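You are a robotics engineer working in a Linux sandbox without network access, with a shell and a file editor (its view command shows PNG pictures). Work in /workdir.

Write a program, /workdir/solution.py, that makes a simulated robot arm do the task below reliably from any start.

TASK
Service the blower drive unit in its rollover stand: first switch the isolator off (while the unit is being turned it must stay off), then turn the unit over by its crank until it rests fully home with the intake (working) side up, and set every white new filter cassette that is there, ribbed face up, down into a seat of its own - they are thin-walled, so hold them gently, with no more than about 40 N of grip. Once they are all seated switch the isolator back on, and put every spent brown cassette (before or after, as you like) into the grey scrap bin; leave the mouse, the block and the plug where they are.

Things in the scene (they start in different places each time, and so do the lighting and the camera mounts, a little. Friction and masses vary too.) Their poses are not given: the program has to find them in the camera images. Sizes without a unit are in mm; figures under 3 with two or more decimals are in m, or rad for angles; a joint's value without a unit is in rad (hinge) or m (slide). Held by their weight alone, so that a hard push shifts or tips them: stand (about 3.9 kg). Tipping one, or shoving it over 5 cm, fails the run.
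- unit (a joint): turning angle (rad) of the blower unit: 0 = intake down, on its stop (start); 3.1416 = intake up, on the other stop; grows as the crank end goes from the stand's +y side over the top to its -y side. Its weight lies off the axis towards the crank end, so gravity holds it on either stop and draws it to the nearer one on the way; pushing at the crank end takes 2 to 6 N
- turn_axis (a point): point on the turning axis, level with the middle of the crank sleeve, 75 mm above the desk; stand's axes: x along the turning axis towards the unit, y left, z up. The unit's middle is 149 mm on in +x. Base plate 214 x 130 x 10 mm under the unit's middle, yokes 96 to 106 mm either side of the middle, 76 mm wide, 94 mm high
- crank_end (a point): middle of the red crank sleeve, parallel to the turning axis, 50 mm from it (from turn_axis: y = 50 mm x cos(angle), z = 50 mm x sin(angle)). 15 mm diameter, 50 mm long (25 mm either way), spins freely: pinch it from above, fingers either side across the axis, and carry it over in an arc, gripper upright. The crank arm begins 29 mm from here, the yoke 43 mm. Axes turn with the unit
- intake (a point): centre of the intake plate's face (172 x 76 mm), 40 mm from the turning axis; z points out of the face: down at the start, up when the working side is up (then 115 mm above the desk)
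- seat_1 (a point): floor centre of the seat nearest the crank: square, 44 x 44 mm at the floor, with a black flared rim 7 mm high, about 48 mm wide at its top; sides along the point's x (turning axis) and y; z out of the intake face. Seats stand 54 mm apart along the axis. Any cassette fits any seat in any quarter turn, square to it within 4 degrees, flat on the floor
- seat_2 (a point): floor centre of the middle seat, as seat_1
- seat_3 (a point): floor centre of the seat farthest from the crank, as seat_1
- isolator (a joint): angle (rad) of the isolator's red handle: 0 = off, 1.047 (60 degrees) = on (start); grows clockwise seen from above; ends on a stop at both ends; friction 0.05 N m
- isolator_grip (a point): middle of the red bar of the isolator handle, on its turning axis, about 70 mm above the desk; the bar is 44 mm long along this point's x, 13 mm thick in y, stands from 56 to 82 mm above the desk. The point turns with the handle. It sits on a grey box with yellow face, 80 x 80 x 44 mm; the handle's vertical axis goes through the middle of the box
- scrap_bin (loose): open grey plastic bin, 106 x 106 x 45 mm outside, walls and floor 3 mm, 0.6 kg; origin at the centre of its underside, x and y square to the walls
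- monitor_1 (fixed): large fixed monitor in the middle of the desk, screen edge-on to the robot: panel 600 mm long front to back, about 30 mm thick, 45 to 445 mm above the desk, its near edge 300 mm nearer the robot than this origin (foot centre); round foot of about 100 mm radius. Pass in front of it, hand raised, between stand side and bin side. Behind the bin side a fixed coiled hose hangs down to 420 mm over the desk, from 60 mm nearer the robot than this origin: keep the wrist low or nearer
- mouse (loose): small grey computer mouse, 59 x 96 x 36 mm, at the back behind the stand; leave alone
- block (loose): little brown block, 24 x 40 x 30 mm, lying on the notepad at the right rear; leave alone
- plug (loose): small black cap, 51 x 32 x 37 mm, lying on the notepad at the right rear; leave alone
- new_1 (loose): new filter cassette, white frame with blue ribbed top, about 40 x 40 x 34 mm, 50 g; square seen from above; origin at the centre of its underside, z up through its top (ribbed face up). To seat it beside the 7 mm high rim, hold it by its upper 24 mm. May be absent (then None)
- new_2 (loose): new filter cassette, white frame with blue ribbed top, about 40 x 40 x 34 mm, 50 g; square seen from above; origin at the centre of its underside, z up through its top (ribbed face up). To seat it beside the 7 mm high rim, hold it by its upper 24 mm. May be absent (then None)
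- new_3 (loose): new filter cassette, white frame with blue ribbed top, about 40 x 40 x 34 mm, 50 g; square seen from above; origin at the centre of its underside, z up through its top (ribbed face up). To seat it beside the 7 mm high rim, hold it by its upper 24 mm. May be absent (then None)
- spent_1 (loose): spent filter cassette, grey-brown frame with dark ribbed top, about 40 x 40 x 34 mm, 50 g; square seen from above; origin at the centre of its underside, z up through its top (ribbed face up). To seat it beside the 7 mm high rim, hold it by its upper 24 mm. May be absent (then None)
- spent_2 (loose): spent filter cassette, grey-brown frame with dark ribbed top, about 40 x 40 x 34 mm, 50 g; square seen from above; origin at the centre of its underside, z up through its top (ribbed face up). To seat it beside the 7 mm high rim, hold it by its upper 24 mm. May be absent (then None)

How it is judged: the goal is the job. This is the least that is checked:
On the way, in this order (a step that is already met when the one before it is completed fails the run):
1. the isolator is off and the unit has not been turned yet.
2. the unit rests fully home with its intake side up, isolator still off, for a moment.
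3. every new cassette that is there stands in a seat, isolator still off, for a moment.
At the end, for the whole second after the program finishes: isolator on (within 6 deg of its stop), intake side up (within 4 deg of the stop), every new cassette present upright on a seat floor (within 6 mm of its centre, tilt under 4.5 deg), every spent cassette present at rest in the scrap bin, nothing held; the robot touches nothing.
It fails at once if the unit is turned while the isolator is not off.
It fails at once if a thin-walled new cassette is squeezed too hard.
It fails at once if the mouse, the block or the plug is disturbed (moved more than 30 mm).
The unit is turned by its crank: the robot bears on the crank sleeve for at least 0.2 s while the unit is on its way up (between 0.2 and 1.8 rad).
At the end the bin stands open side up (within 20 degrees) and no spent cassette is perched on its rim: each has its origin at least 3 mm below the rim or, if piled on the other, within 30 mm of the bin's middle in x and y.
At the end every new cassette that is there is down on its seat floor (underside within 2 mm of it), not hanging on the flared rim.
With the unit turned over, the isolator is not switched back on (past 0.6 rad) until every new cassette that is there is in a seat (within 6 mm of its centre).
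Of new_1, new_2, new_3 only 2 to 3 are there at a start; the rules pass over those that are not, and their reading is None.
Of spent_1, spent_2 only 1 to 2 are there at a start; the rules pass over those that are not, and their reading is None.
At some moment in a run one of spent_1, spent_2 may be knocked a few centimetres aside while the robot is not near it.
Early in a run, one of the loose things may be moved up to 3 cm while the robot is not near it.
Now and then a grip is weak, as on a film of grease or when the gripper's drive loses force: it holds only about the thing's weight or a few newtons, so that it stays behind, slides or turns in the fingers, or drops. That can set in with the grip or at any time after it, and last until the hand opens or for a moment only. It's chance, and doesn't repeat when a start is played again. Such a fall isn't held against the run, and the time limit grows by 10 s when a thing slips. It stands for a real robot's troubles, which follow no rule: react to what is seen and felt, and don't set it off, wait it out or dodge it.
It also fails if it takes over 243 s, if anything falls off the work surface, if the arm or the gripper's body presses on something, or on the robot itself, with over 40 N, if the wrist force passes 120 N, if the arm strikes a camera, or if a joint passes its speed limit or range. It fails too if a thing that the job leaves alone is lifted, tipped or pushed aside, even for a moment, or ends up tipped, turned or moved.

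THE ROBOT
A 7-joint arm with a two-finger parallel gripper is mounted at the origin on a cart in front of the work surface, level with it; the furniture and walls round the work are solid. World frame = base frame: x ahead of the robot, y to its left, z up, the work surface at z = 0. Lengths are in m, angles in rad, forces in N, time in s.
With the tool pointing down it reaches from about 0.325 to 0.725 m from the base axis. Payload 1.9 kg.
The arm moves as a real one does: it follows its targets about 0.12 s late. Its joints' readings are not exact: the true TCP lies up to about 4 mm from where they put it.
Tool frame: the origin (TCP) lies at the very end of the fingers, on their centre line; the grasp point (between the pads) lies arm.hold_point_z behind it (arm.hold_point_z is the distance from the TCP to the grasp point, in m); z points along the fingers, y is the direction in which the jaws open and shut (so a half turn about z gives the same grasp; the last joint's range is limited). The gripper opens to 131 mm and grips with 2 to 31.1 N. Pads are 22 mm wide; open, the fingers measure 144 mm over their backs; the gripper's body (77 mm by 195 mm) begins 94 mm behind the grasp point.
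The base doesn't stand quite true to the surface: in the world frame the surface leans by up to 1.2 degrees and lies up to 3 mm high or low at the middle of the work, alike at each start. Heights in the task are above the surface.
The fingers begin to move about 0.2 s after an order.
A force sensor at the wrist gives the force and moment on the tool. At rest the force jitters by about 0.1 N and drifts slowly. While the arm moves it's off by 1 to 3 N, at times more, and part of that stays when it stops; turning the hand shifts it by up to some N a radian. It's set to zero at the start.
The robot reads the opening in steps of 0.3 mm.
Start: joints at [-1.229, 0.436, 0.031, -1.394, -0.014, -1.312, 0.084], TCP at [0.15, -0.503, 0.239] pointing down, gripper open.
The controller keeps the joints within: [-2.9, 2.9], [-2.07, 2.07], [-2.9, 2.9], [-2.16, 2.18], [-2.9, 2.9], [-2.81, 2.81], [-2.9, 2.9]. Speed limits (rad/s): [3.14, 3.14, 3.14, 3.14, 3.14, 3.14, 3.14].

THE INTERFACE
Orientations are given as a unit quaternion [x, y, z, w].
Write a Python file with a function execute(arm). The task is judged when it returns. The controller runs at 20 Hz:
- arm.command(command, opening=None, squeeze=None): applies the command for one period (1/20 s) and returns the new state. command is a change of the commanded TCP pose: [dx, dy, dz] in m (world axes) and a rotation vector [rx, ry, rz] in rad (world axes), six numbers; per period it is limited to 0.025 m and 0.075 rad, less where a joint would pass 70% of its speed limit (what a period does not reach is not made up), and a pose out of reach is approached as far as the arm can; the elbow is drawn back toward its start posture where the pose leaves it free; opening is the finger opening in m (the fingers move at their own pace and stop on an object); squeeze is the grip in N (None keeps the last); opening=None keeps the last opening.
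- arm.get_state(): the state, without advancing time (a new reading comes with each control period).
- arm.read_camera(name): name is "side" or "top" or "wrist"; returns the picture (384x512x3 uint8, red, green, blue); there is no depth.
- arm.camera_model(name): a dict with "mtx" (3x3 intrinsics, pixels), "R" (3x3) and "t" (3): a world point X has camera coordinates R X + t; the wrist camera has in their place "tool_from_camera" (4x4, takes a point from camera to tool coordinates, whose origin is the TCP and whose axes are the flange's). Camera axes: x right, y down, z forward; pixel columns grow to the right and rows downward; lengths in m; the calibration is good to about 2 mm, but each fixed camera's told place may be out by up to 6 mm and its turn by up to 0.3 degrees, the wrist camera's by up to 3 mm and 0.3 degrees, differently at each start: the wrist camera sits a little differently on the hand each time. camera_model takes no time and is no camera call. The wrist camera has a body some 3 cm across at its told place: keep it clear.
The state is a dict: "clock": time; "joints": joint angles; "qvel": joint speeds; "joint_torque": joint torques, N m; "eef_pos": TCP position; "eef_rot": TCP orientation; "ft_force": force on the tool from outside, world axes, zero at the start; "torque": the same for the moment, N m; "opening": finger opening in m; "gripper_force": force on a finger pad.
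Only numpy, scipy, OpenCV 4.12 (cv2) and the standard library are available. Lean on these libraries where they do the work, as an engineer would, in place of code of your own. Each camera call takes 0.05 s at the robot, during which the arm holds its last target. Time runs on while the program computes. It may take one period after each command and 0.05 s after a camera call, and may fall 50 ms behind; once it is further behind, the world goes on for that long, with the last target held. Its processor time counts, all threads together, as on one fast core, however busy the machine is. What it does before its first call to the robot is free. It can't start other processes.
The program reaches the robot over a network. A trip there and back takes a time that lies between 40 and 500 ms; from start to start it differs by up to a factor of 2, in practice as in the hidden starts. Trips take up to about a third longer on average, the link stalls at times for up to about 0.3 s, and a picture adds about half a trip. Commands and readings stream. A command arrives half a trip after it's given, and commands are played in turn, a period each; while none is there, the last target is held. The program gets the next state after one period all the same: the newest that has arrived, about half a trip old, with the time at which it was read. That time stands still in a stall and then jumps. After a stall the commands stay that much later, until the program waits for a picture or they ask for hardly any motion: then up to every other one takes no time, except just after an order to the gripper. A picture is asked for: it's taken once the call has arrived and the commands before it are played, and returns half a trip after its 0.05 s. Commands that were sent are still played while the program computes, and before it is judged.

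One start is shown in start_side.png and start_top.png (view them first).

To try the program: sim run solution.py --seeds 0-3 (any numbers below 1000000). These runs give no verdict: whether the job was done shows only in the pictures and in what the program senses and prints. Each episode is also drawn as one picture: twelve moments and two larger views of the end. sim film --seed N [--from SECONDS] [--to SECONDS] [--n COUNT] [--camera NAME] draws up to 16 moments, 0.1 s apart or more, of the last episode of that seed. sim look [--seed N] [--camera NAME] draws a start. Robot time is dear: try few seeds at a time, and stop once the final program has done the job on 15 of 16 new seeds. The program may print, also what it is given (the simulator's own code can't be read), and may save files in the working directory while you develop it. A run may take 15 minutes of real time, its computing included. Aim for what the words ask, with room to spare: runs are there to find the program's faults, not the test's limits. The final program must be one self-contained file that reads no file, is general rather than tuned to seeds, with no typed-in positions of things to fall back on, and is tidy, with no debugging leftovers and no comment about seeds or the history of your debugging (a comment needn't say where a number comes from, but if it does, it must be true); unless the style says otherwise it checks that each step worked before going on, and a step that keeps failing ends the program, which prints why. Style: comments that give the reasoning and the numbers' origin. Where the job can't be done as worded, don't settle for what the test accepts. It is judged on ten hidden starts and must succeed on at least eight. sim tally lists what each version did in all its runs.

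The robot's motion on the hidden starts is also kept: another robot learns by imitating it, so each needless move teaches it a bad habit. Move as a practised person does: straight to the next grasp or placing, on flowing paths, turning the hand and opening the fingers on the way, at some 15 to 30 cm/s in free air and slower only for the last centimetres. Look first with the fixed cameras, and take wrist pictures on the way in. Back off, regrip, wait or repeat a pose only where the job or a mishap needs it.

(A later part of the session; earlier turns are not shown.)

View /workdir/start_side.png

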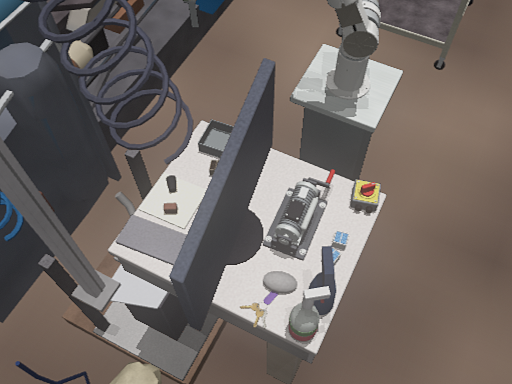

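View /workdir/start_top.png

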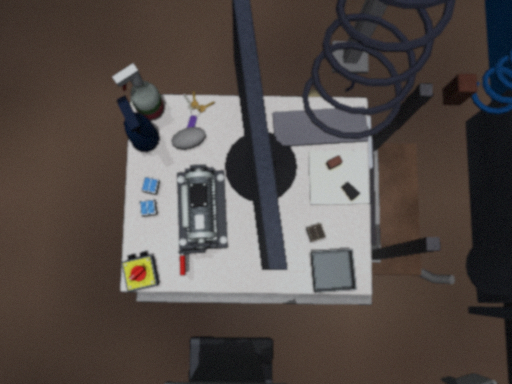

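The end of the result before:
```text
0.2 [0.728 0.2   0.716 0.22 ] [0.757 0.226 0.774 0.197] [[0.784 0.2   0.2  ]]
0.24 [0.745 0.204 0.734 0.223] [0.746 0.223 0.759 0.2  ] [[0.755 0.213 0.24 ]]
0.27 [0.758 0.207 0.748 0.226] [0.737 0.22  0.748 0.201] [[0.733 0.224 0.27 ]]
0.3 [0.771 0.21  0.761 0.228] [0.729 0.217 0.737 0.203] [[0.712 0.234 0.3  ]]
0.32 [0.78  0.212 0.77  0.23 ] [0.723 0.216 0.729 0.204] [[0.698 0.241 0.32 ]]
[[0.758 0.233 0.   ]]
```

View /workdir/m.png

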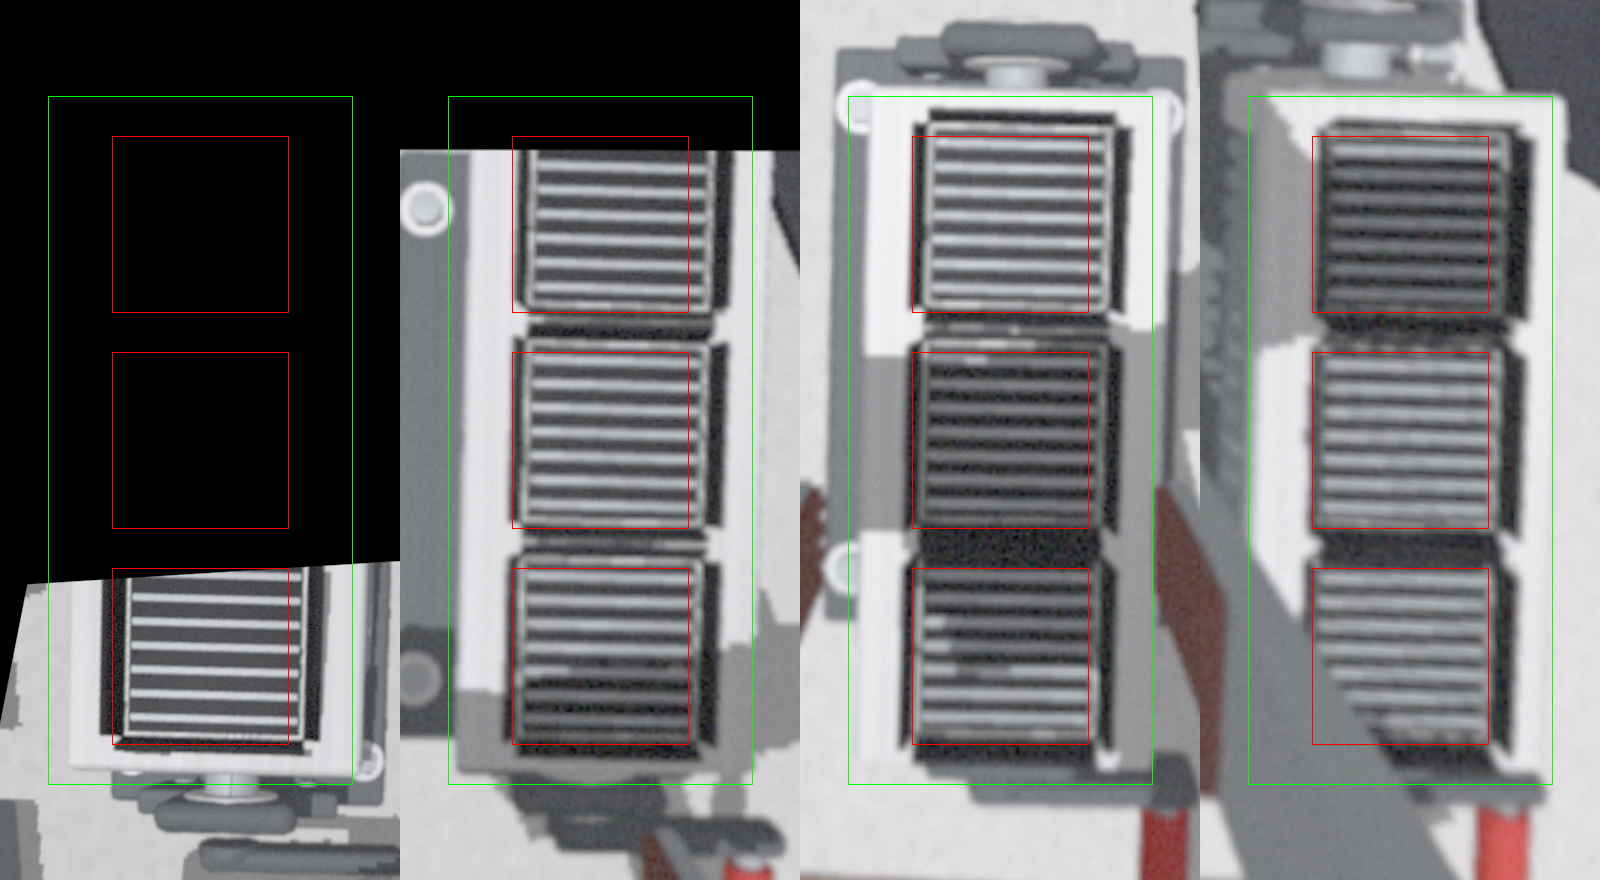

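```bash
cd /workdir; cat exl.py vis0.py > ex3.py; cat >> ex3.py <<'E'
def touch(a,x,y,yaw,z0=0.012,zmin=-0.01,up=0.1):
    a.go([x,y,up],yaw); a.go([x,y,z0],yaw); a.wait(8); f0=a.st['ft_force'][2]
    while a.p[2]>zmin:
        a.step(a.p-[0,0,0.0003],a.r)
        if a.st['ft_force'][2]-f0>3: break
    z=a.st['eef_pos'].copy(); a.wait(6)
    print('touch',z.round(4),a.p.round(4),(a.st['ft_force'][2]-f0).round(1),a.st['torque'].round(2), 'model',-0.0015+0.021*(x-.55)+.0054*y)
    a.pic('side'); a.pic()
    a.go([x,y,up],yaw)
def execute(arm):
    a=A(arm); a.p=np.array([0.15,-0.5031,0.2386]); a.r=Rot.from_rotvec(np.radians([-0.55,-0.15,-0.08]))*a.r
    a.wait(1,opening=0.0)
    a.go([0.30,-0.15,0.26],-20); a.go([0.32,0.12,0.2],0)
    a.go([0.5,0.15,0.2],0); a.pic()
    touch(a,0.585,0.185,0,z0=0.04,up=0.2)
    a.go([0.42,0.2,0.2],0);a.go([0.33,0.17,0.2],0)
    touch(a,0.345,0.225,90,z0=0.0,zmin=-0.075,up=0.15)
    a.save('d/ex3.pkl')
E
sim run ex3.py --seeds 1; python3 -c "
import pickle,cv2,numpy as np
log,pics=pickle.load(open('d/ex3.pkl','rb'))
z=lambda i,x,y,w=160:cv2.resize(pics[i][2][y:y+w,x:x+w,::-1],(640,640),interpolation=cv2.INTER_CUBIC)
cv2.imwrite('m.png',np.hstack([z(1,280,110),z(3,300,70),z(2,100,0,384)]))"
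```

View /workdir/m.png

```text
seed 1: ran (37.62 s)
  peaks (forces smoothed over 0.04 s; joint_speed as a share of its limit): {'wrist_N': 11.59, 'joint_speed': 0.28}
  printed:
    wrist [0.5  0.15 0.2 ] [-0. -0. -0.] [-0.11  0.01  0.02] [ 0.26  0.43  0.16 -1.51 -0.07 -1.21  0.43] [-0.   0.6 -0. ]
    touch [5.853e-01 1.849e-01 4.000e-04] [ 0.585   0.185  -0.0014] 6.8 [-0.4   0.26 -0.12] model 0.00023399999999999842
    side [ 0.585   0.185  -0.0014] [ 0.0004 -0.0001  0.0017] [-0.15 -0.05 -0.07] [ 0.33  0.87  0.07 -1.35 -0.07 -0.92  0.42] [-2.3  1.5  7.3]
    wrist [ 0.585   0.185  -0.0014] [ 0.0004 -0.0001  0.0017] [-0.15 -0.06 -0.07] [ 0.33  0.87  0.07 -1.35 -0.07 -0.92  0.42] [-2.1  1.4  7.3]
    touch [ 0.3454  0.2252 -0.0414] [ 0.345   0.225  -0.0432] 11.2 [ 0.08 -0.41  0.02] model -0.004590000000000001
    side [ 0.345   0.225  -0.0432] [0.0014 0.0007 0.0014] [ 0.1  -0.32 -0.  ] [ 0.73  0.69 -0.08 -2.02  0.12 -0.44 -1.01] [-4.3  0.5 11. ]
    wrist [ 0.345   0.225  -0.0432] [0.0015 0.0007 0.0014] [ 0.11 -0.33 -0.01] [ 0.74  0.69 -0.09 -2.01  0.12 -0.44 -1.01] [-4.7  0.2 11.1]
seed 1 drawn, picture: /workdir/pics/film_15_1.png
1 run
```

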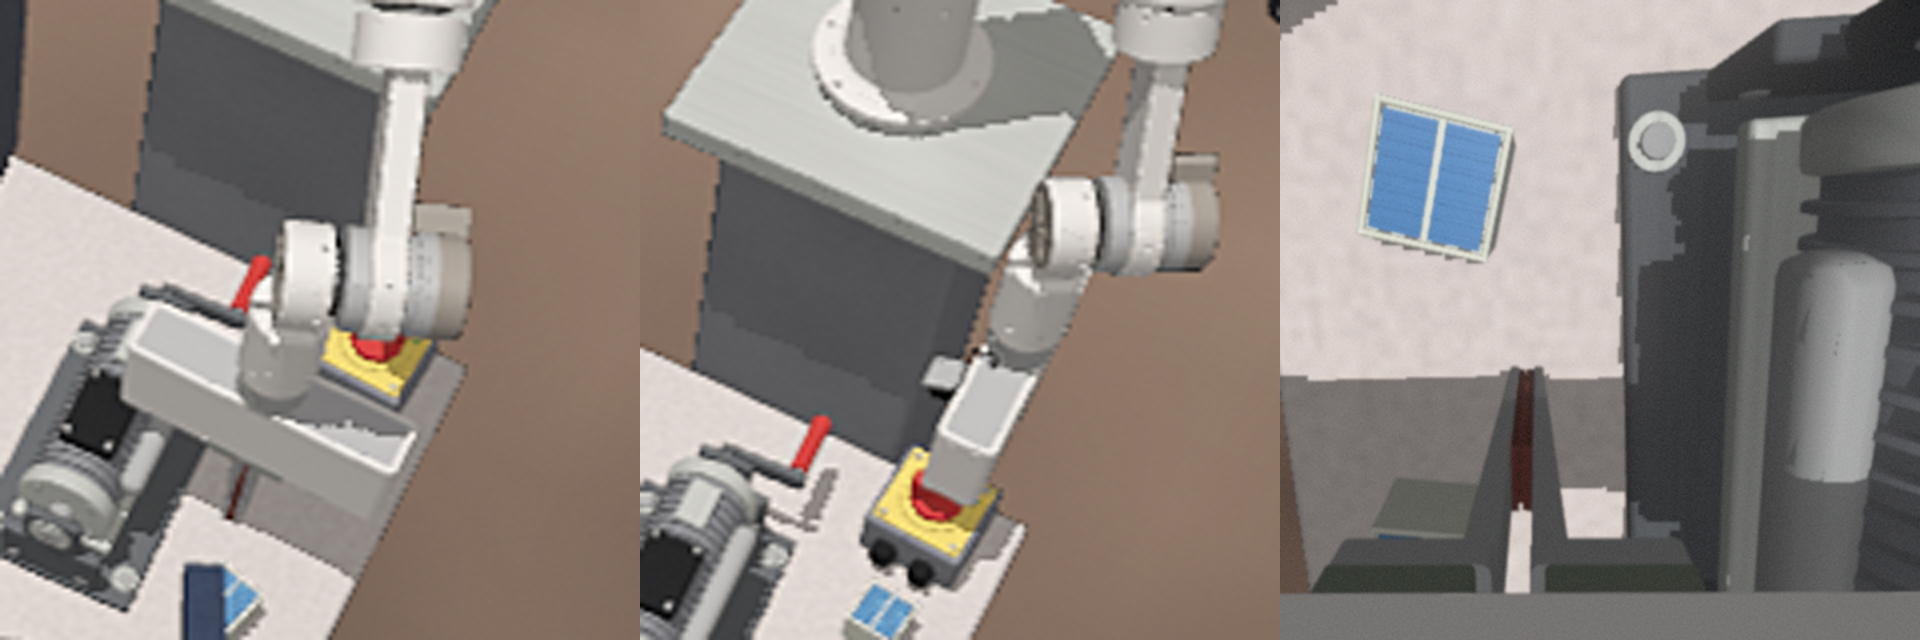

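```bash
cd /workdir; python3 - <<'E'
import pickle,numpy as np,cv2,glob
from scipy.spatial.transform import Rotation as Rot
exec(open('vis0.py').read())
np.set_printoptions(precision=2,suppress=True,linewidth=160)
log,pics=pickle.load(open('d/ex2.pkl','rb'))
o=np.array([l[2]['opening'] for l in log]);f=np.array([l[2]['gripper_force'] for l in log])
print(o[:40]*1000)
i=np.argmax(f>5); print(o[i-12:i+8]*1000,f[i-12:i+8]); j=i+np.argmax(f[i:]<5); print(o[j-6:j+10]*1000,f[j-6:j+10])
ims=[]
for p in sorted(glob.glob('d/p*.pkl')):
    D=pickle.load(open(p,'rb')); m,(im,)=D['wrist']
    f=im.astype(np.float32)+1; s=f[...,0]/f[...,1]
    mk=cv2.morphologyEx(((cv2.GaussianBlur(s,(0,0),0.7)>1.55)&(f[...,0]<130)).astype(np.uint8),cv2.MORPH_OPEN,np.ones((3,3)))
    n,l,st,c=cv2.connectedComponentsWithStats(mk); k=np.argsort(-st[1:,4])[:2]+1; k=k[np.argsort(c[k,0])]
    T=m['tool_from_camera']; d=np.c_[c[k],[1,1]]@np.linalg.inv(m['mtx']).T@T[:3,:3].T
    t=0.1311/abs(d[0,1]/d[0,2]-d[1,1]/d[1,2]); P=T[:3,3]+d/d[:,2:]*t
    print(c[k].ravel(),st[k,4],P.mean(0)*1000,T[:3,3]*1000,im[265,128],im[265,385],im[240,115],im[290,140])
    ims.append(cv2.resize(im[210:320,85:185,::-1],None,fx=3,fy=3,interpolation=0))
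    ims[-1][cv2.Canny(cv2.resize(mk[210:320,85:185],None,fx=3,fy=3,interpolation=0)*255,1,1)>0]=(0,255,0)
cv2.imwrite('m.png',np.vstack([np.hstack(ims[:6]),np.hstack(ims[6:])]))
E
```

View /workdir/m.png

```text
[131.13 131.13 131.13 131.13 131.13 127.86 118.05 107.91  97.45  86.66  76.19  65.4   54.61  45.45  34.99  20.6    9.81   3.92   1.31   0.65   0.33   0.33
   0.33   0.33   0.33   0.33   0.33   0.33   0.33   0.33   0.33   0.33   0.33   0.33   0.33   0.33   0.33   0.33   0.33   0.33]
[45.13 45.13 45.13 45.13 45.13 45.13 45.13 45.13 45.13 40.22 31.72 23.54 13.08 13.08 13.08 13.08 13.08 13.08 13.08 13.08] [ 0.    0.    0.    0.    0.    0.    0.    0.    0.    0.    0.    0.   11.99 11.98 11.98 11.98 11.98 11.98 11.98 11.99]
[14.06 14.06 14.06 14.06 14.06 14.39 17.66 27.47 38.26 42.84 44.14 44.8  44.8  45.13 45.13 45.13] [12.91 12.92 12.92 12.92 12.92  5.36  0.    0.    0.    0.    0.    0.    0.    0.    0.    0.  ]
[125.97 264.77 376.55 264.36] [1846 1882] [ -0.29   0.13 -44.53] [  70.66    1.58 -177.22] [70 47 43] [68 40 37] [195 195 198] [120 101  94]
[120.92 263.16 351.09 228.23] [1968   22] [  3.87  -9.72 -30.58] [  70.66    1.57 -177.22] [67 37 32] [94 63 57] [131 133 131] [143 119 106]
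[123.7  261.64 375.66 261.68] [1915 1895] [  1.57  -0.67 -44.89] [  70.66    1.58 -177.22] [71 42 36] [77 49 46] [169 170 170] [142 121 111]
[109.51 272.92 368.04 249.97] [360 341] [  3.46  -6.85 -48.4 ] [  70.66    1.57 -177.22] [58 34 31] [67 47 45] [125 126 129] [131 112 103]
[126.38 255.76 375.64 256.69] [1884 1908] [  3.59   0.03 -42.77] [  70.66    1.57 -177.22] [47 27 23] [88 52 49] [82 84 82] [135 116 107]
[126.82 262.55 371.71 261.22] [1805 1608] [ -0.54  -1.   -41.11] [  70.66    1.57 -177.23] [60 35 33] [116  64  59] [212 209 211] [139 120 107]
[124.36 263.19 378.22 263.06] [2009 2040] [  1.35   0.17 -46.06] [  70.66    1.58 -177.22] [65 41 35] [92 54 52] [156 155 157] [125 106  96]
[122.56 261.79 373.82 261.53] [1970 1901] [  1.38  -1.47 -44.53] [  70.67    1.57 -177.22] [52 29 25] [59 33 31] [115 115 118] [135 114 104]
[122.3  262.   373.32 263.25] [1995 1940] [  0.82  -1.62 -44.51] [  70.66    1.57 -177.22] [62 39 34] [60 34 31] [157 153 153] [133 114 109]
[108.6  288.96 398.48 279.12] [203 137] [  0.77   1.06 -64.64] [  70.66    1.57 -177.23] [84 50 48] [75 49 47] [129 128 128] [132 111 100]
[122.88 262.26 369.48 261.95] [1907 1832] [ -0.16  -2.59 -42.07] [  70.66    1.58 -177.22] [73 43 39] [72 43 36] [169 163 163] [129 109  94]
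[127.89 263.21 377.68 267.35] [1852 1694] [ -0.88   1.06 -44.2 ] [  70.66    1.57 -177.23] [68 41 39] [88 51 45] [140 139 141] [148 123 110]
```

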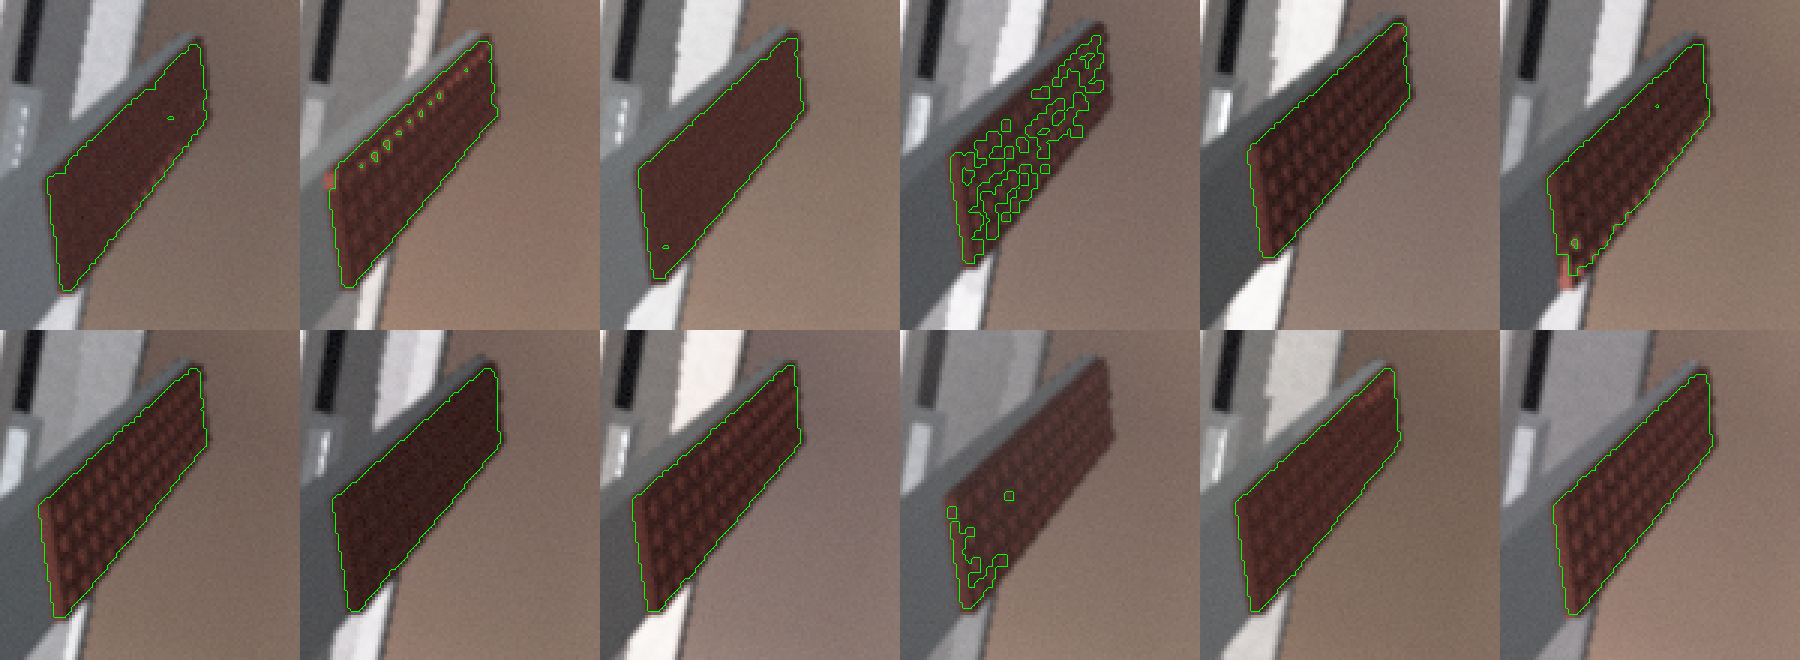

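```bash
cd /workdir; cat > a_vision.py <<'E'
"""Service the blower drive unit.

Order of work: isolator off, crank the unit over, seat the new cassettes, isolator on,
spent cassettes into the bin.

The top camera (about 3 mm a pixel, up to 1 cm out) gives the layout. Each thing is then
measured to about 1 mm by the wrist camera on the way in, by fitting its known outline to
the picture's edges. Every step is checked by sight or feel, and is tried again if it failed.

Units are m, rad, N and s. A pose is [x, y, z, yaw, pitch, roll]. For the hand, yaw is the
direction of its camera side (the jaws close across it), pitch leans its top towards the
camera side and roll leans it to the right; all zero is fingers down, camera facing +x.
"""
from collections import namedtuple
from itertools import product

import cv2
import numpy as np
from scipy.ndimage import map_coordinates
from scipy.optimize import least_squares
from scipy.spatial.transform import Rotation

cv2.setNumThreads(1)
DEG = np.pi / 180
QUARTER = np.pi / 2
UP = np.array([0.0, 0.0, 1.0])

# Sizes from the task description.
CASSETTE_W, CASSETTE_H = 0.040, 0.034
ISOLATOR_H, HANDLE_TOP, HANDLE_TRAVEL = 0.044, 0.082, 60 * DEG
AXIS_H, CRANK_R, CRANK_TO_MIDDLE = 0.075, 0.050, 0.149
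SLEEVE_D, SLEEVE_L = 0.015, 0.050
INTAKE_H, RIM_H, SEAT_PITCH = 0.115, 0.007, 0.054
BIN_W, BIN_H, BIN_WALL = 0.106, 0.045, 0.003
MONITOR_L, MONITOR_W, MONITOR_LOW, MONITOR_TOP = 0.600, 0.030, 0.045, 0.445

# Sizes the description leaves out, measured in wrist pictures.
YELLOW_W = 0.070      # isolator's yellow face
BLUE_W = 0.0345       # blue ribs inside a new cassette's white frame
RIM_OUTER_W = 0.0514  # over the outer top edges of a seat's rim
PAD_OUTLINE = ((-0.007, 0.0), (0.007, 0.0), (0.011, -0.070), (-0.011, -0.070))  # tool x, z


class StepFailed(Exception):
    """A step cannot be completed; the message says why."""


# ------------------------------------------------------------------ geometry

def desk_z(p):
    """Height of the desk under p, as the arm reads it.

    The base stands out of true alike at each start. This plane was found by touching the
    desk with the fingertips at five places, which it fits to 0.3 mm.
    """
    return -0.0014 + 0.021 * (p[0] - 0.55) + 0.0054 * p[1]


def pose_at(p, height, yaw=0.0, pitch=0.0, roll=0.0):
    """The pose `height` above the desk at p."""
    return np.array([p[0], p[1], desk_z(p) + height, yaw, pitch, roll])


def raised(pose, height):
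    """The same pose, but `height` above the desk."""
    return pose_at(pose, height, *pose[3:])


def shifted(pose, ahead, left=0.0):
    """The pose moved along the desk in its own axes."""
    c, s = np.cos(pose[3]), np.sin(pose[3])
    p = pose[:2] + [c * ahead - s * left, s * ahead + c * left]
    return pose_at(p, pose[2] - desk_z(pose), *pose[3:])


def apart(a, b):
    """Distance seen from above."""
    return np.hypot(a[0] - b[0], a[1] - b[1])


def nearest_turn(angle, to=0.0, period=QUARTER):
    """The equivalent of `angle` that lies nearest `to`."""
    return to + (angle - to + period / 2) % period - period / 2


def axes(pose):
    """Rotation matrix of a thing at `pose`."""
    return Rotation.from_euler("ZXY", [pose[3], pose[5], pose[4]]).as_matrix()


def hand_axes(pose):
    """Rotation matrix of the tool, whose z points down along the fingers."""
    return axes(pose) * [1, -1, -1]


def pose_of(position, matrix):
    """Pose of a thing with the given position and rotation matrix."""
    yaw, roll, pitch = Rotation.from_matrix(matrix).as_euler("ZXY")
    return np.r_[position, yaw, pitch, roll]


def corners(length, width, heights=(0.0,)):
    """Corners of a centred rectangle at each of the heights."""
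    return np.array(list(product((-length / 2, length / 2), (-width / 2, width / 2), heights)))


# ------------------------------------------------------------------ pictures

Blob = namedtuple("Blob", "pose length width contour")


class View:
    """A picture together with the place it was taken from."""

    def __init__(self, image, intrinsics, rotation, centre):
        self.rgb = image.astype(np.float32)
        self.intrinsics = np.asarray(intrinsics)
        self.rotation = rotation  # camera axes in the world
        self.centre = centre
        # Hue survives shadows and the changing colour rendition; brightness does not.
        smooth = cv2.GaussianBlur(self.rgb, (0, 0), 0.7)
        self.hue, self.sat, self.val = cv2.split(cv2.cvtColor(smooth, cv2.COLOR_RGB2HSV))

    def project(self, points):
        p = (points - self.centre) @ self.rotation @ self.intrinsics.T
        return p[..., :2] / p[..., 2:]

    def locate(self, pixels, height):
        """World points of pixels that lie `height` above the desk."""
        rays = np.c_[pixels, np.ones(len(pixels))] @ np.linalg.inv(self.intrinsics).T
        rays = rays @ self.rotation.T
        gap = self.centre[2] - desk_z(self.centre) - height
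        closing = desk_z(rays.T) - desk_z((0, 0)) - rays[:, 2]
        return self.centre + rays * (gap / closing)[:, None]

    def sample(self, plane, points):
        """Values of an image plane at world points."""
        return sample(plane, self.project(points))

    def coloured(self, hue, spread, min_sat, min_val=35):
        """Mask of pixels within `spread` degrees of a hue."""
        off = np.abs((self.hue - hue + 180) % 360 - 180)
        return (off < spread) & (self.sat > min_sat) & (self.val > min_val)

    def blobs(self, mask, height, bridge=0.0):
        """Bounding rectangles of a mask's patches, taken to lie `height` above the desk.

        Gaps up to `bridge` wide are closed first.
        """
        mask = mask.astype(np.uint8)
        size = round(bridge * self.intrinsics[0, 0] / (self.centre[2] - height)) | 1
        mask = cv2.morphologyEx(mask, cv2.MORPH_CLOSE, np.ones((size, size), np.uint8))
        found = []
        for contour in cv2.findContours(mask, cv2.RETR_EXTERNAL, cv2.CHAIN_APPROX_SIMPLE)[0]:
            if cv2.contourArea(contour) < 20:
                continue
            points = self.locate(contour[:, 0], height)
            centre, (a, b), angle = cv2.minAreaRect(points[:, :2].astype(np.float32))
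            yaw = nearest_turn(angle * DEG + (QUARTER if b > a else 0), period=np.pi)
            found.append(Blob(pose_at(centre, height, yaw), max(a, b), min(a, b), contour))
        return found


def sample(plane, pixels):
    return map_coordinates(plane, [pixels[..., 1], pixels[..., 0]], order=1, mode="nearest")


def outline_edges(pixels, score, reach):
    """Search across the convex outline of `pixels` for where `score` drops most, outwards.

    Returns, for each clear edge point, the two corners of its side and its place in the
    picture, and then the number of places that were searched.
    """
    hull = cv2.convexHull(pixels.astype(np.float32), returnPoints=False).ravel()
    spots = []
    for i, j in zip(hull, np.roll(hull, -1)):
        count = int(np.clip(np.linalg.norm(pixels[j] - pixels[i]) / 2, 1, 30))
        spots += [(i, j, t) for t in (np.arange(count) + 1) / (count + 1)]
    first, second, along = np.array(spots).T
    first, second = first.astype(int), second.astype(int)
    side = pixels[second] - pixels[first]
    base = pixels[first] + along[:, None] * side
    outward = side[:, ::-1] * [1, -1] / np.linalg.norm(side, axis=1, keepdims=True)
    steps = np.arange(-reach - 2, reach + 2.01, 0.5)
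    profile = sample(score, base[:, None] + steps[:, None] * outward[:, None])
    drop, steps = np.maximum(profile[:, :-2] - profile[:, 2:], 0), steps[1:-1]
    peak = drop[:, 2:-2].argmax(axis=1)[:, None] + np.arange(5)
    weight = np.take_along_axis(drop, peak, axis=1) + 1e-6
    offset = (weight * steps[peak]).sum(axis=1) / weight.sum(axis=1)
    in_picture = np.all((base > 2) & (base < np.array(score.shape[::-1]) - 3), axis=1)
    # An edge in shadow keeps about a third of the contrast of a lit one.
    clear = in_picture & (weight[:, 2] > 0.22 * np.percentile(weight[:, 2], 80))
    found = base + offset[:, None] * outward
    return first[clear], second[clear], found[clear], len(base)


def fit_outline(view, score, shapes, guess, slack, reaches=(4, 2)):
    """Fit the pose of convex shapes (corner lists) so that they follow the edges in `score`.

    `slack` says how far each pose number may be from the guess (0: fixed). Returns the pose
    and the share of the outline that lies within a pixel of an edge.
    """
    guess, slack = np.asarray(guess, float), np.asarray(slack, float)
    free = np.flatnonzero(slack)

    def pose_for(x):
        pose = guess.copy()
        pose[free] += x * slack[free]
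        return pose

    def outlines(x):
        pose = pose_for(x)
        return [view.project(pose[:3] + shape @ axes(pose).T) for shape in shapes]

    def misfit(x, edges):
        errors = []
        for pixels, (first, second, found, _) in zip(outlines(x), edges):
            side, to = pixels[second] - pixels[first], found - pixels[first]
            errors.append((side[:, 0] * to[:, 1] - side[:, 1] * to[:, 0])
                          / np.linalg.norm(side, axis=1))
        return np.concatenate(errors + [0.5 * x])

    x = np.zeros(len(free))
    for reach in reaches:
        edges = [outline_edges(pixels, score, reach) for pixels in outlines(x)]
        # The robust loss shrugs off shadows and the fingers where they cross the outline.
        fit = least_squares(misfit, x, args=(edges,), loss="cauchy", f_scale=reach / 4,
                            xtol=1e-3, ftol=1e-3, max_nfev=12)
        x = fit.x
    agreeing = np.sum(np.abs(fit.fun[:-len(free)]) < 1)
    return pose_for(x), agreeing / sum(edge[3] for edge in edges)


ON_THE_DESK = (0.01, 0.01, 0, 10 * DEG, 0, 0)  # slack for a thing whose height is known


def nearest(blobs, place, within):
    """The blob nearest `place`, or None if none is that close."""
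    close = [blob for blob in blobs if apart(blob.pose, place) < within]
    return min(close, key=lambda blob: apart(blob.pose, place), default=None)


def within_reach(p):
    """Whether p lies in the arm's working range, with 5 cm to spare."""
    return p[0] > 0.3 and np.hypot(p[0], p[1]) < 0.775


# ------------------------------------------------------------------ finding things

def wrist_mount_error(view, tool, tool_axes, opening):
    """How far the wrist camera sits from its told place, in tool axes.

    The two red pads are in every wrist picture, at a known place on the hand.
    """
    pads = [np.array([[x, side * opening / 2, z] for x, z in PAD_OUTLINE]) @ tool_axes.T
            for side in (-1, 1)]
    redness = view.rgb[..., 0] / (view.rgb[..., 1] + 10)
    pose, share = fit_outline(view, redness, pads, np.r_[tool, 0, 0, 0],
                              (0.003, 0.003, 0.003, 0, 0, 0), reaches=(9, 4, 2))
    return (tool - pose[:3]) @ tool_axes if share > 0.5 else np.zeros(3)


def find_isolator(view):
    """Pose of the isolator's yellow face, yaw pointing away from the robot, or None."""
    for blob in view.blobs(view.coloured(57, 14, 0.42), ISOLATOR_H, bridge=0.006):
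        if 0.055 < blob.width and blob.length < 0.085:
            guess = pose_at(blob.pose, ISOLATOR_H, nearest_turn(blob.pose[3]))
            yellowness = view.rgb @ np.float32([0, 1, -1])
            pose, share = fit_outline(view, yellowness, [corners(YELLOW_W, YELLOW_W)],
                                      guess, ON_THE_DESK)
            if share > 0.5:
                return pose
    return None


def handle_angle(view, isolator):
    """The isolator's angle (0 = off), read from the white line on top of its red handle.

    The line points at the robot when off and 60 degrees clockwise of that when on.
    """
    angles = np.arange(-15, 76) * DEG
    heading = (isolator[3] + np.pi - angles)[:, None, None]
    out = np.linspace(0.013, 0.022, 7)[:, None]
    across = np.array([-0.0035, 0.0, 0.0035])
    x = isolator[0] + out * np.cos(heading) - across * np.sin(heading)
    y = isolator[1] + out * np.sin(heading) + across * np.cos(heading)
    points = np.stack([x, y, np.full_like(x, desk_z(isolator) + HANDLE_TOP)], axis=-1)
    whiteness = view.sample(view.rgb[..., 2] / (view.rgb[..., 0] + 10), points).mean(axis=1)
    line = whiteness[:, 1] - whiteness[:, [0, 2]].max(axis=1)
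    return angles[line.argmax()] if line.max() > 0.12 else None


def find_sleeve(view, near=None):
    """Pose of the red crank sleeve lying on either stop, or None."""
    blobs = [blob for blob in view.blobs(view.coloured(0, 14, 0.55), AXIS_H)
             if 0.038 < blob.length < 0.062 and 0.007 < blob.width < 0.022
             and within_reach(blob.pose) and (near is None or apart(blob.pose, near) < 0.04)]
    if not blobs:
        return None
    ring = np.linspace(0, 2 * np.pi, 16, endpoint=False)
    cylinder = np.array([[end * SLEEVE_L, SLEEVE_D * np.cos(a), SLEEVE_D * np.sin(a)]
                         for end in (-1, 1) for a in ring]) / 2
    redness = view.rgb @ np.float32([1, -0.5, -0.5])
    fits = [fit_outline(view, redness, [cylinder], blob.pose, ON_THE_DESK) for blob in blobs]
    pose, share = max(fits, key=lambda fit: fit[1])
    return pose if share > 0.5 else None


def find_intake(view, guess):
    """Pose of the middle seat's floor, from the black rims' outline on the pale plate."""
    rims = corners(2 * SEAT_PITCH + RIM_OUTER_W, RIM_OUTER_W, (RIM_H,))
    darkness = -np.log(view.rgb.mean(axis=2) + 15)
    pose, share = fit_outline(view, darkness, [rims], guess, (0.003, 0.003, 0, 2 * DEG, 0, 0),
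                              reaches=(4, 2, 2))
    return pose if share > 0.5 else None


def blue_blobs(view, height):
    """Patches that may be a new cassette's ribs; the white middle bar is bridged."""
    return view.blobs(view.coloured(208, 17, 0.28, 50), height, bridge=0.007)


def fit_ribs(view, guess, slack, reaches=(4, 2)):
    """Pose of a new cassette's top, or None if its blue square is not there."""
    blueness = view.rgb @ np.float32([-1, 0, 1])
    pose, share = fit_outline(view, blueness, [corners(BLUE_W, BLUE_W)], guess, slack, reaches)
    inside = pose[:3] + corners(BLUE_W / 2, BLUE_W / 2) @ axes(pose).T
    is_blue = view.sample(view.coloured(208, 17, 0.2).astype(np.float32), inside).mean() > 0.7
    return pose if is_blue and share > 0.6 else None


def find_new(view):
    """Poses of the tops of the new cassettes that seem to stand on the desk."""
    return [blob.pose for blob in blue_blobs(view, CASSETTE_H)
            if 0.024 < blob.width and blob.length < 0.044 and within_reach(blob.pose)]


def find_monitor(view):
    """Pose of the monitor's foot centre, from its long slate-blue top edge."""
    mask = cv2.morphologyEx(view.coloured(228, 22, 0.13, 15).astype(np.uint8)
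                            & (view.val < 0.7 * desk_colour(view).max()),
                            cv2.MORPH_OPEN, np.ones((11, 11), np.uint8))
    blobs = [blob for blob in view.blobs(mask, MONITOR_TOP)
             if blob.length > 0.3 and blob.width < 0.09 and within_reach(blob.pose)]
    if not blobs:
        return None
    blob = max(blobs, key=lambda b: b.length)
    # Its far end is out of the picture, so the centre is reckoned from the near end.
    guess = raised(shifted(blob.pose, (MONITOR_L - blob.length) / 2), 0.0)
    panel = corners(MONITOR_L, MONITOR_W, (MONITOR_LOW, MONITOR_TOP))
    blueness = view.rgb[..., 2] / (view.rgb[..., 0] + 10) - view.val / 400
    return fit_outline(view, blueness, [panel], guess, (0.01, 0.01, 0, 3 * DEG, 0, 0),
                       reaches=(6, 3, 2))[0]


def find_bottle(view):
    """Foot centre of the navy spray bottle behind the new cassettes, or None."""
    for blob in view.blobs(view.coloured(215, 20, 0.45, 12), 0.0, bridge=0.01):
        points = view.locate(blob.contour[:, 0], 0.0)
        front = points[points[:, 0].argmin()]
        if blob.width > 0.06 and within_reach(front * 0.92):
            return pose_at((front[0] + 0.04, points[points[:, 0] < front[0] + 0.02, 1].mean()), 0)
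    return None


def desk_colour(view):
    """Colour of the lit desk, the largest bright surface in any picture of the work."""
    rgb, val = view.rgb[::4, ::4], view.val[::4, ::4]
    return np.median(rgb[val >= np.percentile(val, 92)], axis=0)


def balanced(view):
    """The picture with the lit desk scaled to (1, 1, 1), which removes the light's tint."""
    return cv2.GaussianBlur(view.rgb, (0, 0), 0.8) / desk_colour(view)


def find_spent(view):
    """Poses of the tops of the spent cassettes, which are dark and yellowish brown.

    The block is red-brown, the plug and the shadows are neutral and the pads are red.
    """
    r, g, b = cv2.split(balanced(view))
    mask = (g < 0.62) & (g > 1.05 * b + 0.004) & (r > g) & (r < 1.38 * g)
    mask = cv2.morphologyEx(mask.astype(np.uint8), cv2.MORPH_OPEN, np.ones((3, 3), np.uint8))
    return [blob.pose for blob in view.blobs(mask, CASSETTE_H, bridge=0.005)
            if 0.025 < blob.width < 0.058 and blob.length < 0.065 and within_reach(blob.pose)]


def fit_spent(view, guess):
    """Pose of a spent cassette's top, from its dark silhouette; None if that doesn't fit."""
    r, g, b = cv2.split(balanced(view) + 0.05)
    score = 3 * np.log(g / b) - np.log(g)
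    body = corners(CASSETTE_W, CASSETTE_W, (0.0, -CASSETTE_H))
    pose, share = fit_outline(view, score, [body], guess, ON_THE_DESK, reaches=(7, 4, 2))
    return pose if share > 0.4 else None


def find_black_things(view):
    """Places of small black or red-brown things on the desk: the plug and the block."""
    r, g, _ = cv2.split(balanced(view))
    return [blob for blob in view.blobs((g < 0.25) | ((g < 0.5) & (r > 1.4 * g)), CASSETTE_H)
            if 0.015 < blob.width and blob.length < 0.07 and within_reach(blob.pose * 0.9)]


def match_bin_rim(view, guess, span, turn, levels):
    """Search round `guess` for the square whose inner and outer edges both show contrast.

    The grey rim may be darker or lighter than what lies beside it, as the shadows fall,
    so only the size of the contrast counts, and no single strong edge may dominate.
    """
    light = np.log(view.rgb.mean(axis=2) + 15)
    gap = 0.7 * (view.centre[2] - BIN_H) / view.intrinsics[0, 0]
    side = np.array([[[half + out, along, 0.0] for out in (-gap, gap)]
                     for half in (BIN_W / 2 - BIN_WALL, BIN_W / 2)
                     for along in np.linspace(-0.042, 0.042, 7)])
    probes = np.stack([side @ axes([0, 0, 0, k * QUARTER, 0, 0]).T for k in range(4)])
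    best = raised(guess, BIN_H)
    for _ in range(levels):
        moves = np.array(list(product(*[np.linspace(-span, span, 11)] * 2, [0.0])))
        scores = []
        yaws = best[3] + np.linspace(-turn, turn, 9)
        for yaw in yaws:
            points = probes @ axes([0, 0, 0, yaw, 0, 0]).T + best[:3]
            values = view.sample(light, points + moves[:, None, None, None])
            contrast = np.minimum(np.abs(values[..., 0] - values[..., 1]), 0.35)
            scores.append(np.sqrt(contrast.mean(axis=2)).mean(axis=1))
        k, m = np.unravel_index(np.argmax(scores), (len(yaws), len(moves)))
        best = pose_at(best[:2] + moves[m, :2], BIN_H, nearest_turn(yaws[k]))
        span, turn = span / 2.5, turn / 3
    return best


def find_bin(view, monitor):
    """Pose of the bin's rim: the bin-sized grey patch on the monitor's right, or None."""
    r, g, b = cv2.split(balanced(view))
    grey = ((g > 0.12) & (g < 0.88) & (r < 1.06 * g) & (b < 1.2 * g)).astype(np.float32)
    step = 0.005
    x, y = np.meshgrid(np.arange(0.25, 0.85, step), monitor[1] - np.arange(0.03, 0.45, step),
                       indexing="ij")
    plan = view.sample(grey, np.stack([x, y, desk_z((x, y)) + BIN_H], axis=-1))
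    size = round(BIN_W / step)
    fill = cv2.blur(plan, (size, size))
    score = (fill - 0.5 * cv2.blur(plan, (size + 12, size + 12))) * (np.hypot(x, y) < 0.725)
    at = np.unravel_index(score.argmax(), score.shape)
    if fill[at] < 0.6:
        return None
    return match_bin_rim(view, pose_at((x[at], y[at]), BIN_H), 0.015, 36 * DEG, 3)
E
cat > tv.py <<'E'
import pickle,glob,time
from a_vision import *
np.set_printoptions(precision=1,suppress=True,linewidth=200)
def mk(name,m,img,st,err=np.zeros(3)):
    if name=='wrist':
        R=Rotation.from_quat(st['eef_rot']).as_matrix(); T=m['tool_from_camera']
        return View(img,m['mtx'],R@T[:3,:3],st['eef_pos']+R@(T[:3,3]+err))
    return View(img,m['mtx'],m['R'].T,-m['R'].T@m['t'])
def F(p): return None if p is None else np.r_[p[:3]*1000,p[3:4]/DEG]
def draw(im,v,pose,shape,col=(0,255,0),s=3,off=(0,0)):
    if pose is None: return
    px=(v.project(pose[:3]+shape@axes(pose).T)+0.5-off)*s
    cv2.polylines(im,[cv2.convexHull((px*16).astype(np.int32))],True,col,1,cv2.LINE_AA,4)
if __name__=='__main__':
  ims=[]
  for p in sorted(glob.glob('d/p*.pkl')):
    D=pickle.load(open(p,'rb')); t=time.time(); v=mk('top',D['top'][0],D['top'][1][0],None)
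    iso=find_isolator(v); sl=find_sleeve(v); mo=find_monitor(v); bo=find_bottle(v); nw=find_new(v); sp=find_spent(v); bi=find_bin(v,mo); bl=find_black_things(v)
    print(F(iso),F(sl),F(mo),F(bo),len(nw),len(sp),F(bi),len(bl),round(time.time()-t,2))
    im=cv2.resize(v.rgb[70:320,100:400,::-1].astype(np.uint8),None,fx=2,fy=2,interpolation=cv2.INTER_CUBIC)
    k=dict(s=2,off=(100,70))
    draw(im,v,iso,corners(.07,.07),**k);draw(im,v,sl,corners(.05,.015),**k);draw(im,v,mo,corners(.6,.03,(.045,.445)),**k);draw(im,v,bo,corners(.08,.08),**k);draw(im,v,bi,corners(.106,.106),**k)
    for q in nw+sp: draw(im,v,q,corners(.04,.04),**k)
    for b in bl: draw(im,v,b.pose,corners(b.length,b.width),(0,0,255),**k)
    ims.append(im)
  cv2.imwrite('m.png',np.vstack([np.hstack(ims[i:i+3]) for i in range(0,12,3)]))
E
python3 tv.py
cat > pad.py <<'E'
from tv import *
D=pickle.load(open(sorted(glob.glob('d/p*.pkl'))[0],'rb')); m=D['wrist'][0]; T=m['tool_from_camera']
for uv in [(150.3,223.5),(153.5,249),(107,307.5),(101,269)]:
    d=T[:3,:3]@np.linalg.inv(m['mtx'])@[*uv,1]; print(1000*(T[:3,3]+d*(-0.0655-T[1,3])/d[1]))
E
python3 pad.py
```

View /workdir/m.png

```text
[442.  220.6  41.5   7.1] [444.1 122.7  72.    1.6] [743.3 -63.5   2.    7.4] [814.4 237.2   5.4   0. ] 3 1 [ 442.7 -265.5   39.9    0. ] 5 0.15
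[421.9 223.2  41.1  -3.2] [442.3 125.6  72.    1.2] [735.3 -56.6   1.9   7.7] [803.  238.2   5.2   0. ] 2 2 [ 437.7 -274.6   39.8   -5. ] 7 0.15
[436.6 205.2  41.3  -3.9] [450.1 112.4  72.1  -1.6] [739.4 -67.3   1.9   7.7] [805.6 228.9   5.2   0. ] 2 2 [ 438.4 -303.2   39.6    4. ] 4 0.15
[  8.8 -65.5  -6.8]
[ -9.7 -65.5  -5.5]
[-10.2 -65.5 -66.2]
[  9.3 -65.5 -66.5]
Traceback (most recent call last):
  File "/workdir/tv.py", line 18, in <module>
    iso=find_isolator(v); sl=find_sleeve(v); mo=find_monitor(v); bo=find_bottle(v); nw=find_new(v); sp=find_spent(v); bi=find_bin(v,mo); bl=find_black_things(v)
                                                                                                                         ~~~~~~~~^^^^^^
  File "/workdir/a_vision.py", line 438, in find_bin
    x, y = np.meshgrid(np.arange(0.25, 0.85, step), monitor[1] - np.arange(0.03, 0.45, step),
                                                    ~~~~~~~^^^
TypeError: 'NoneType' object is not subscriptable
```

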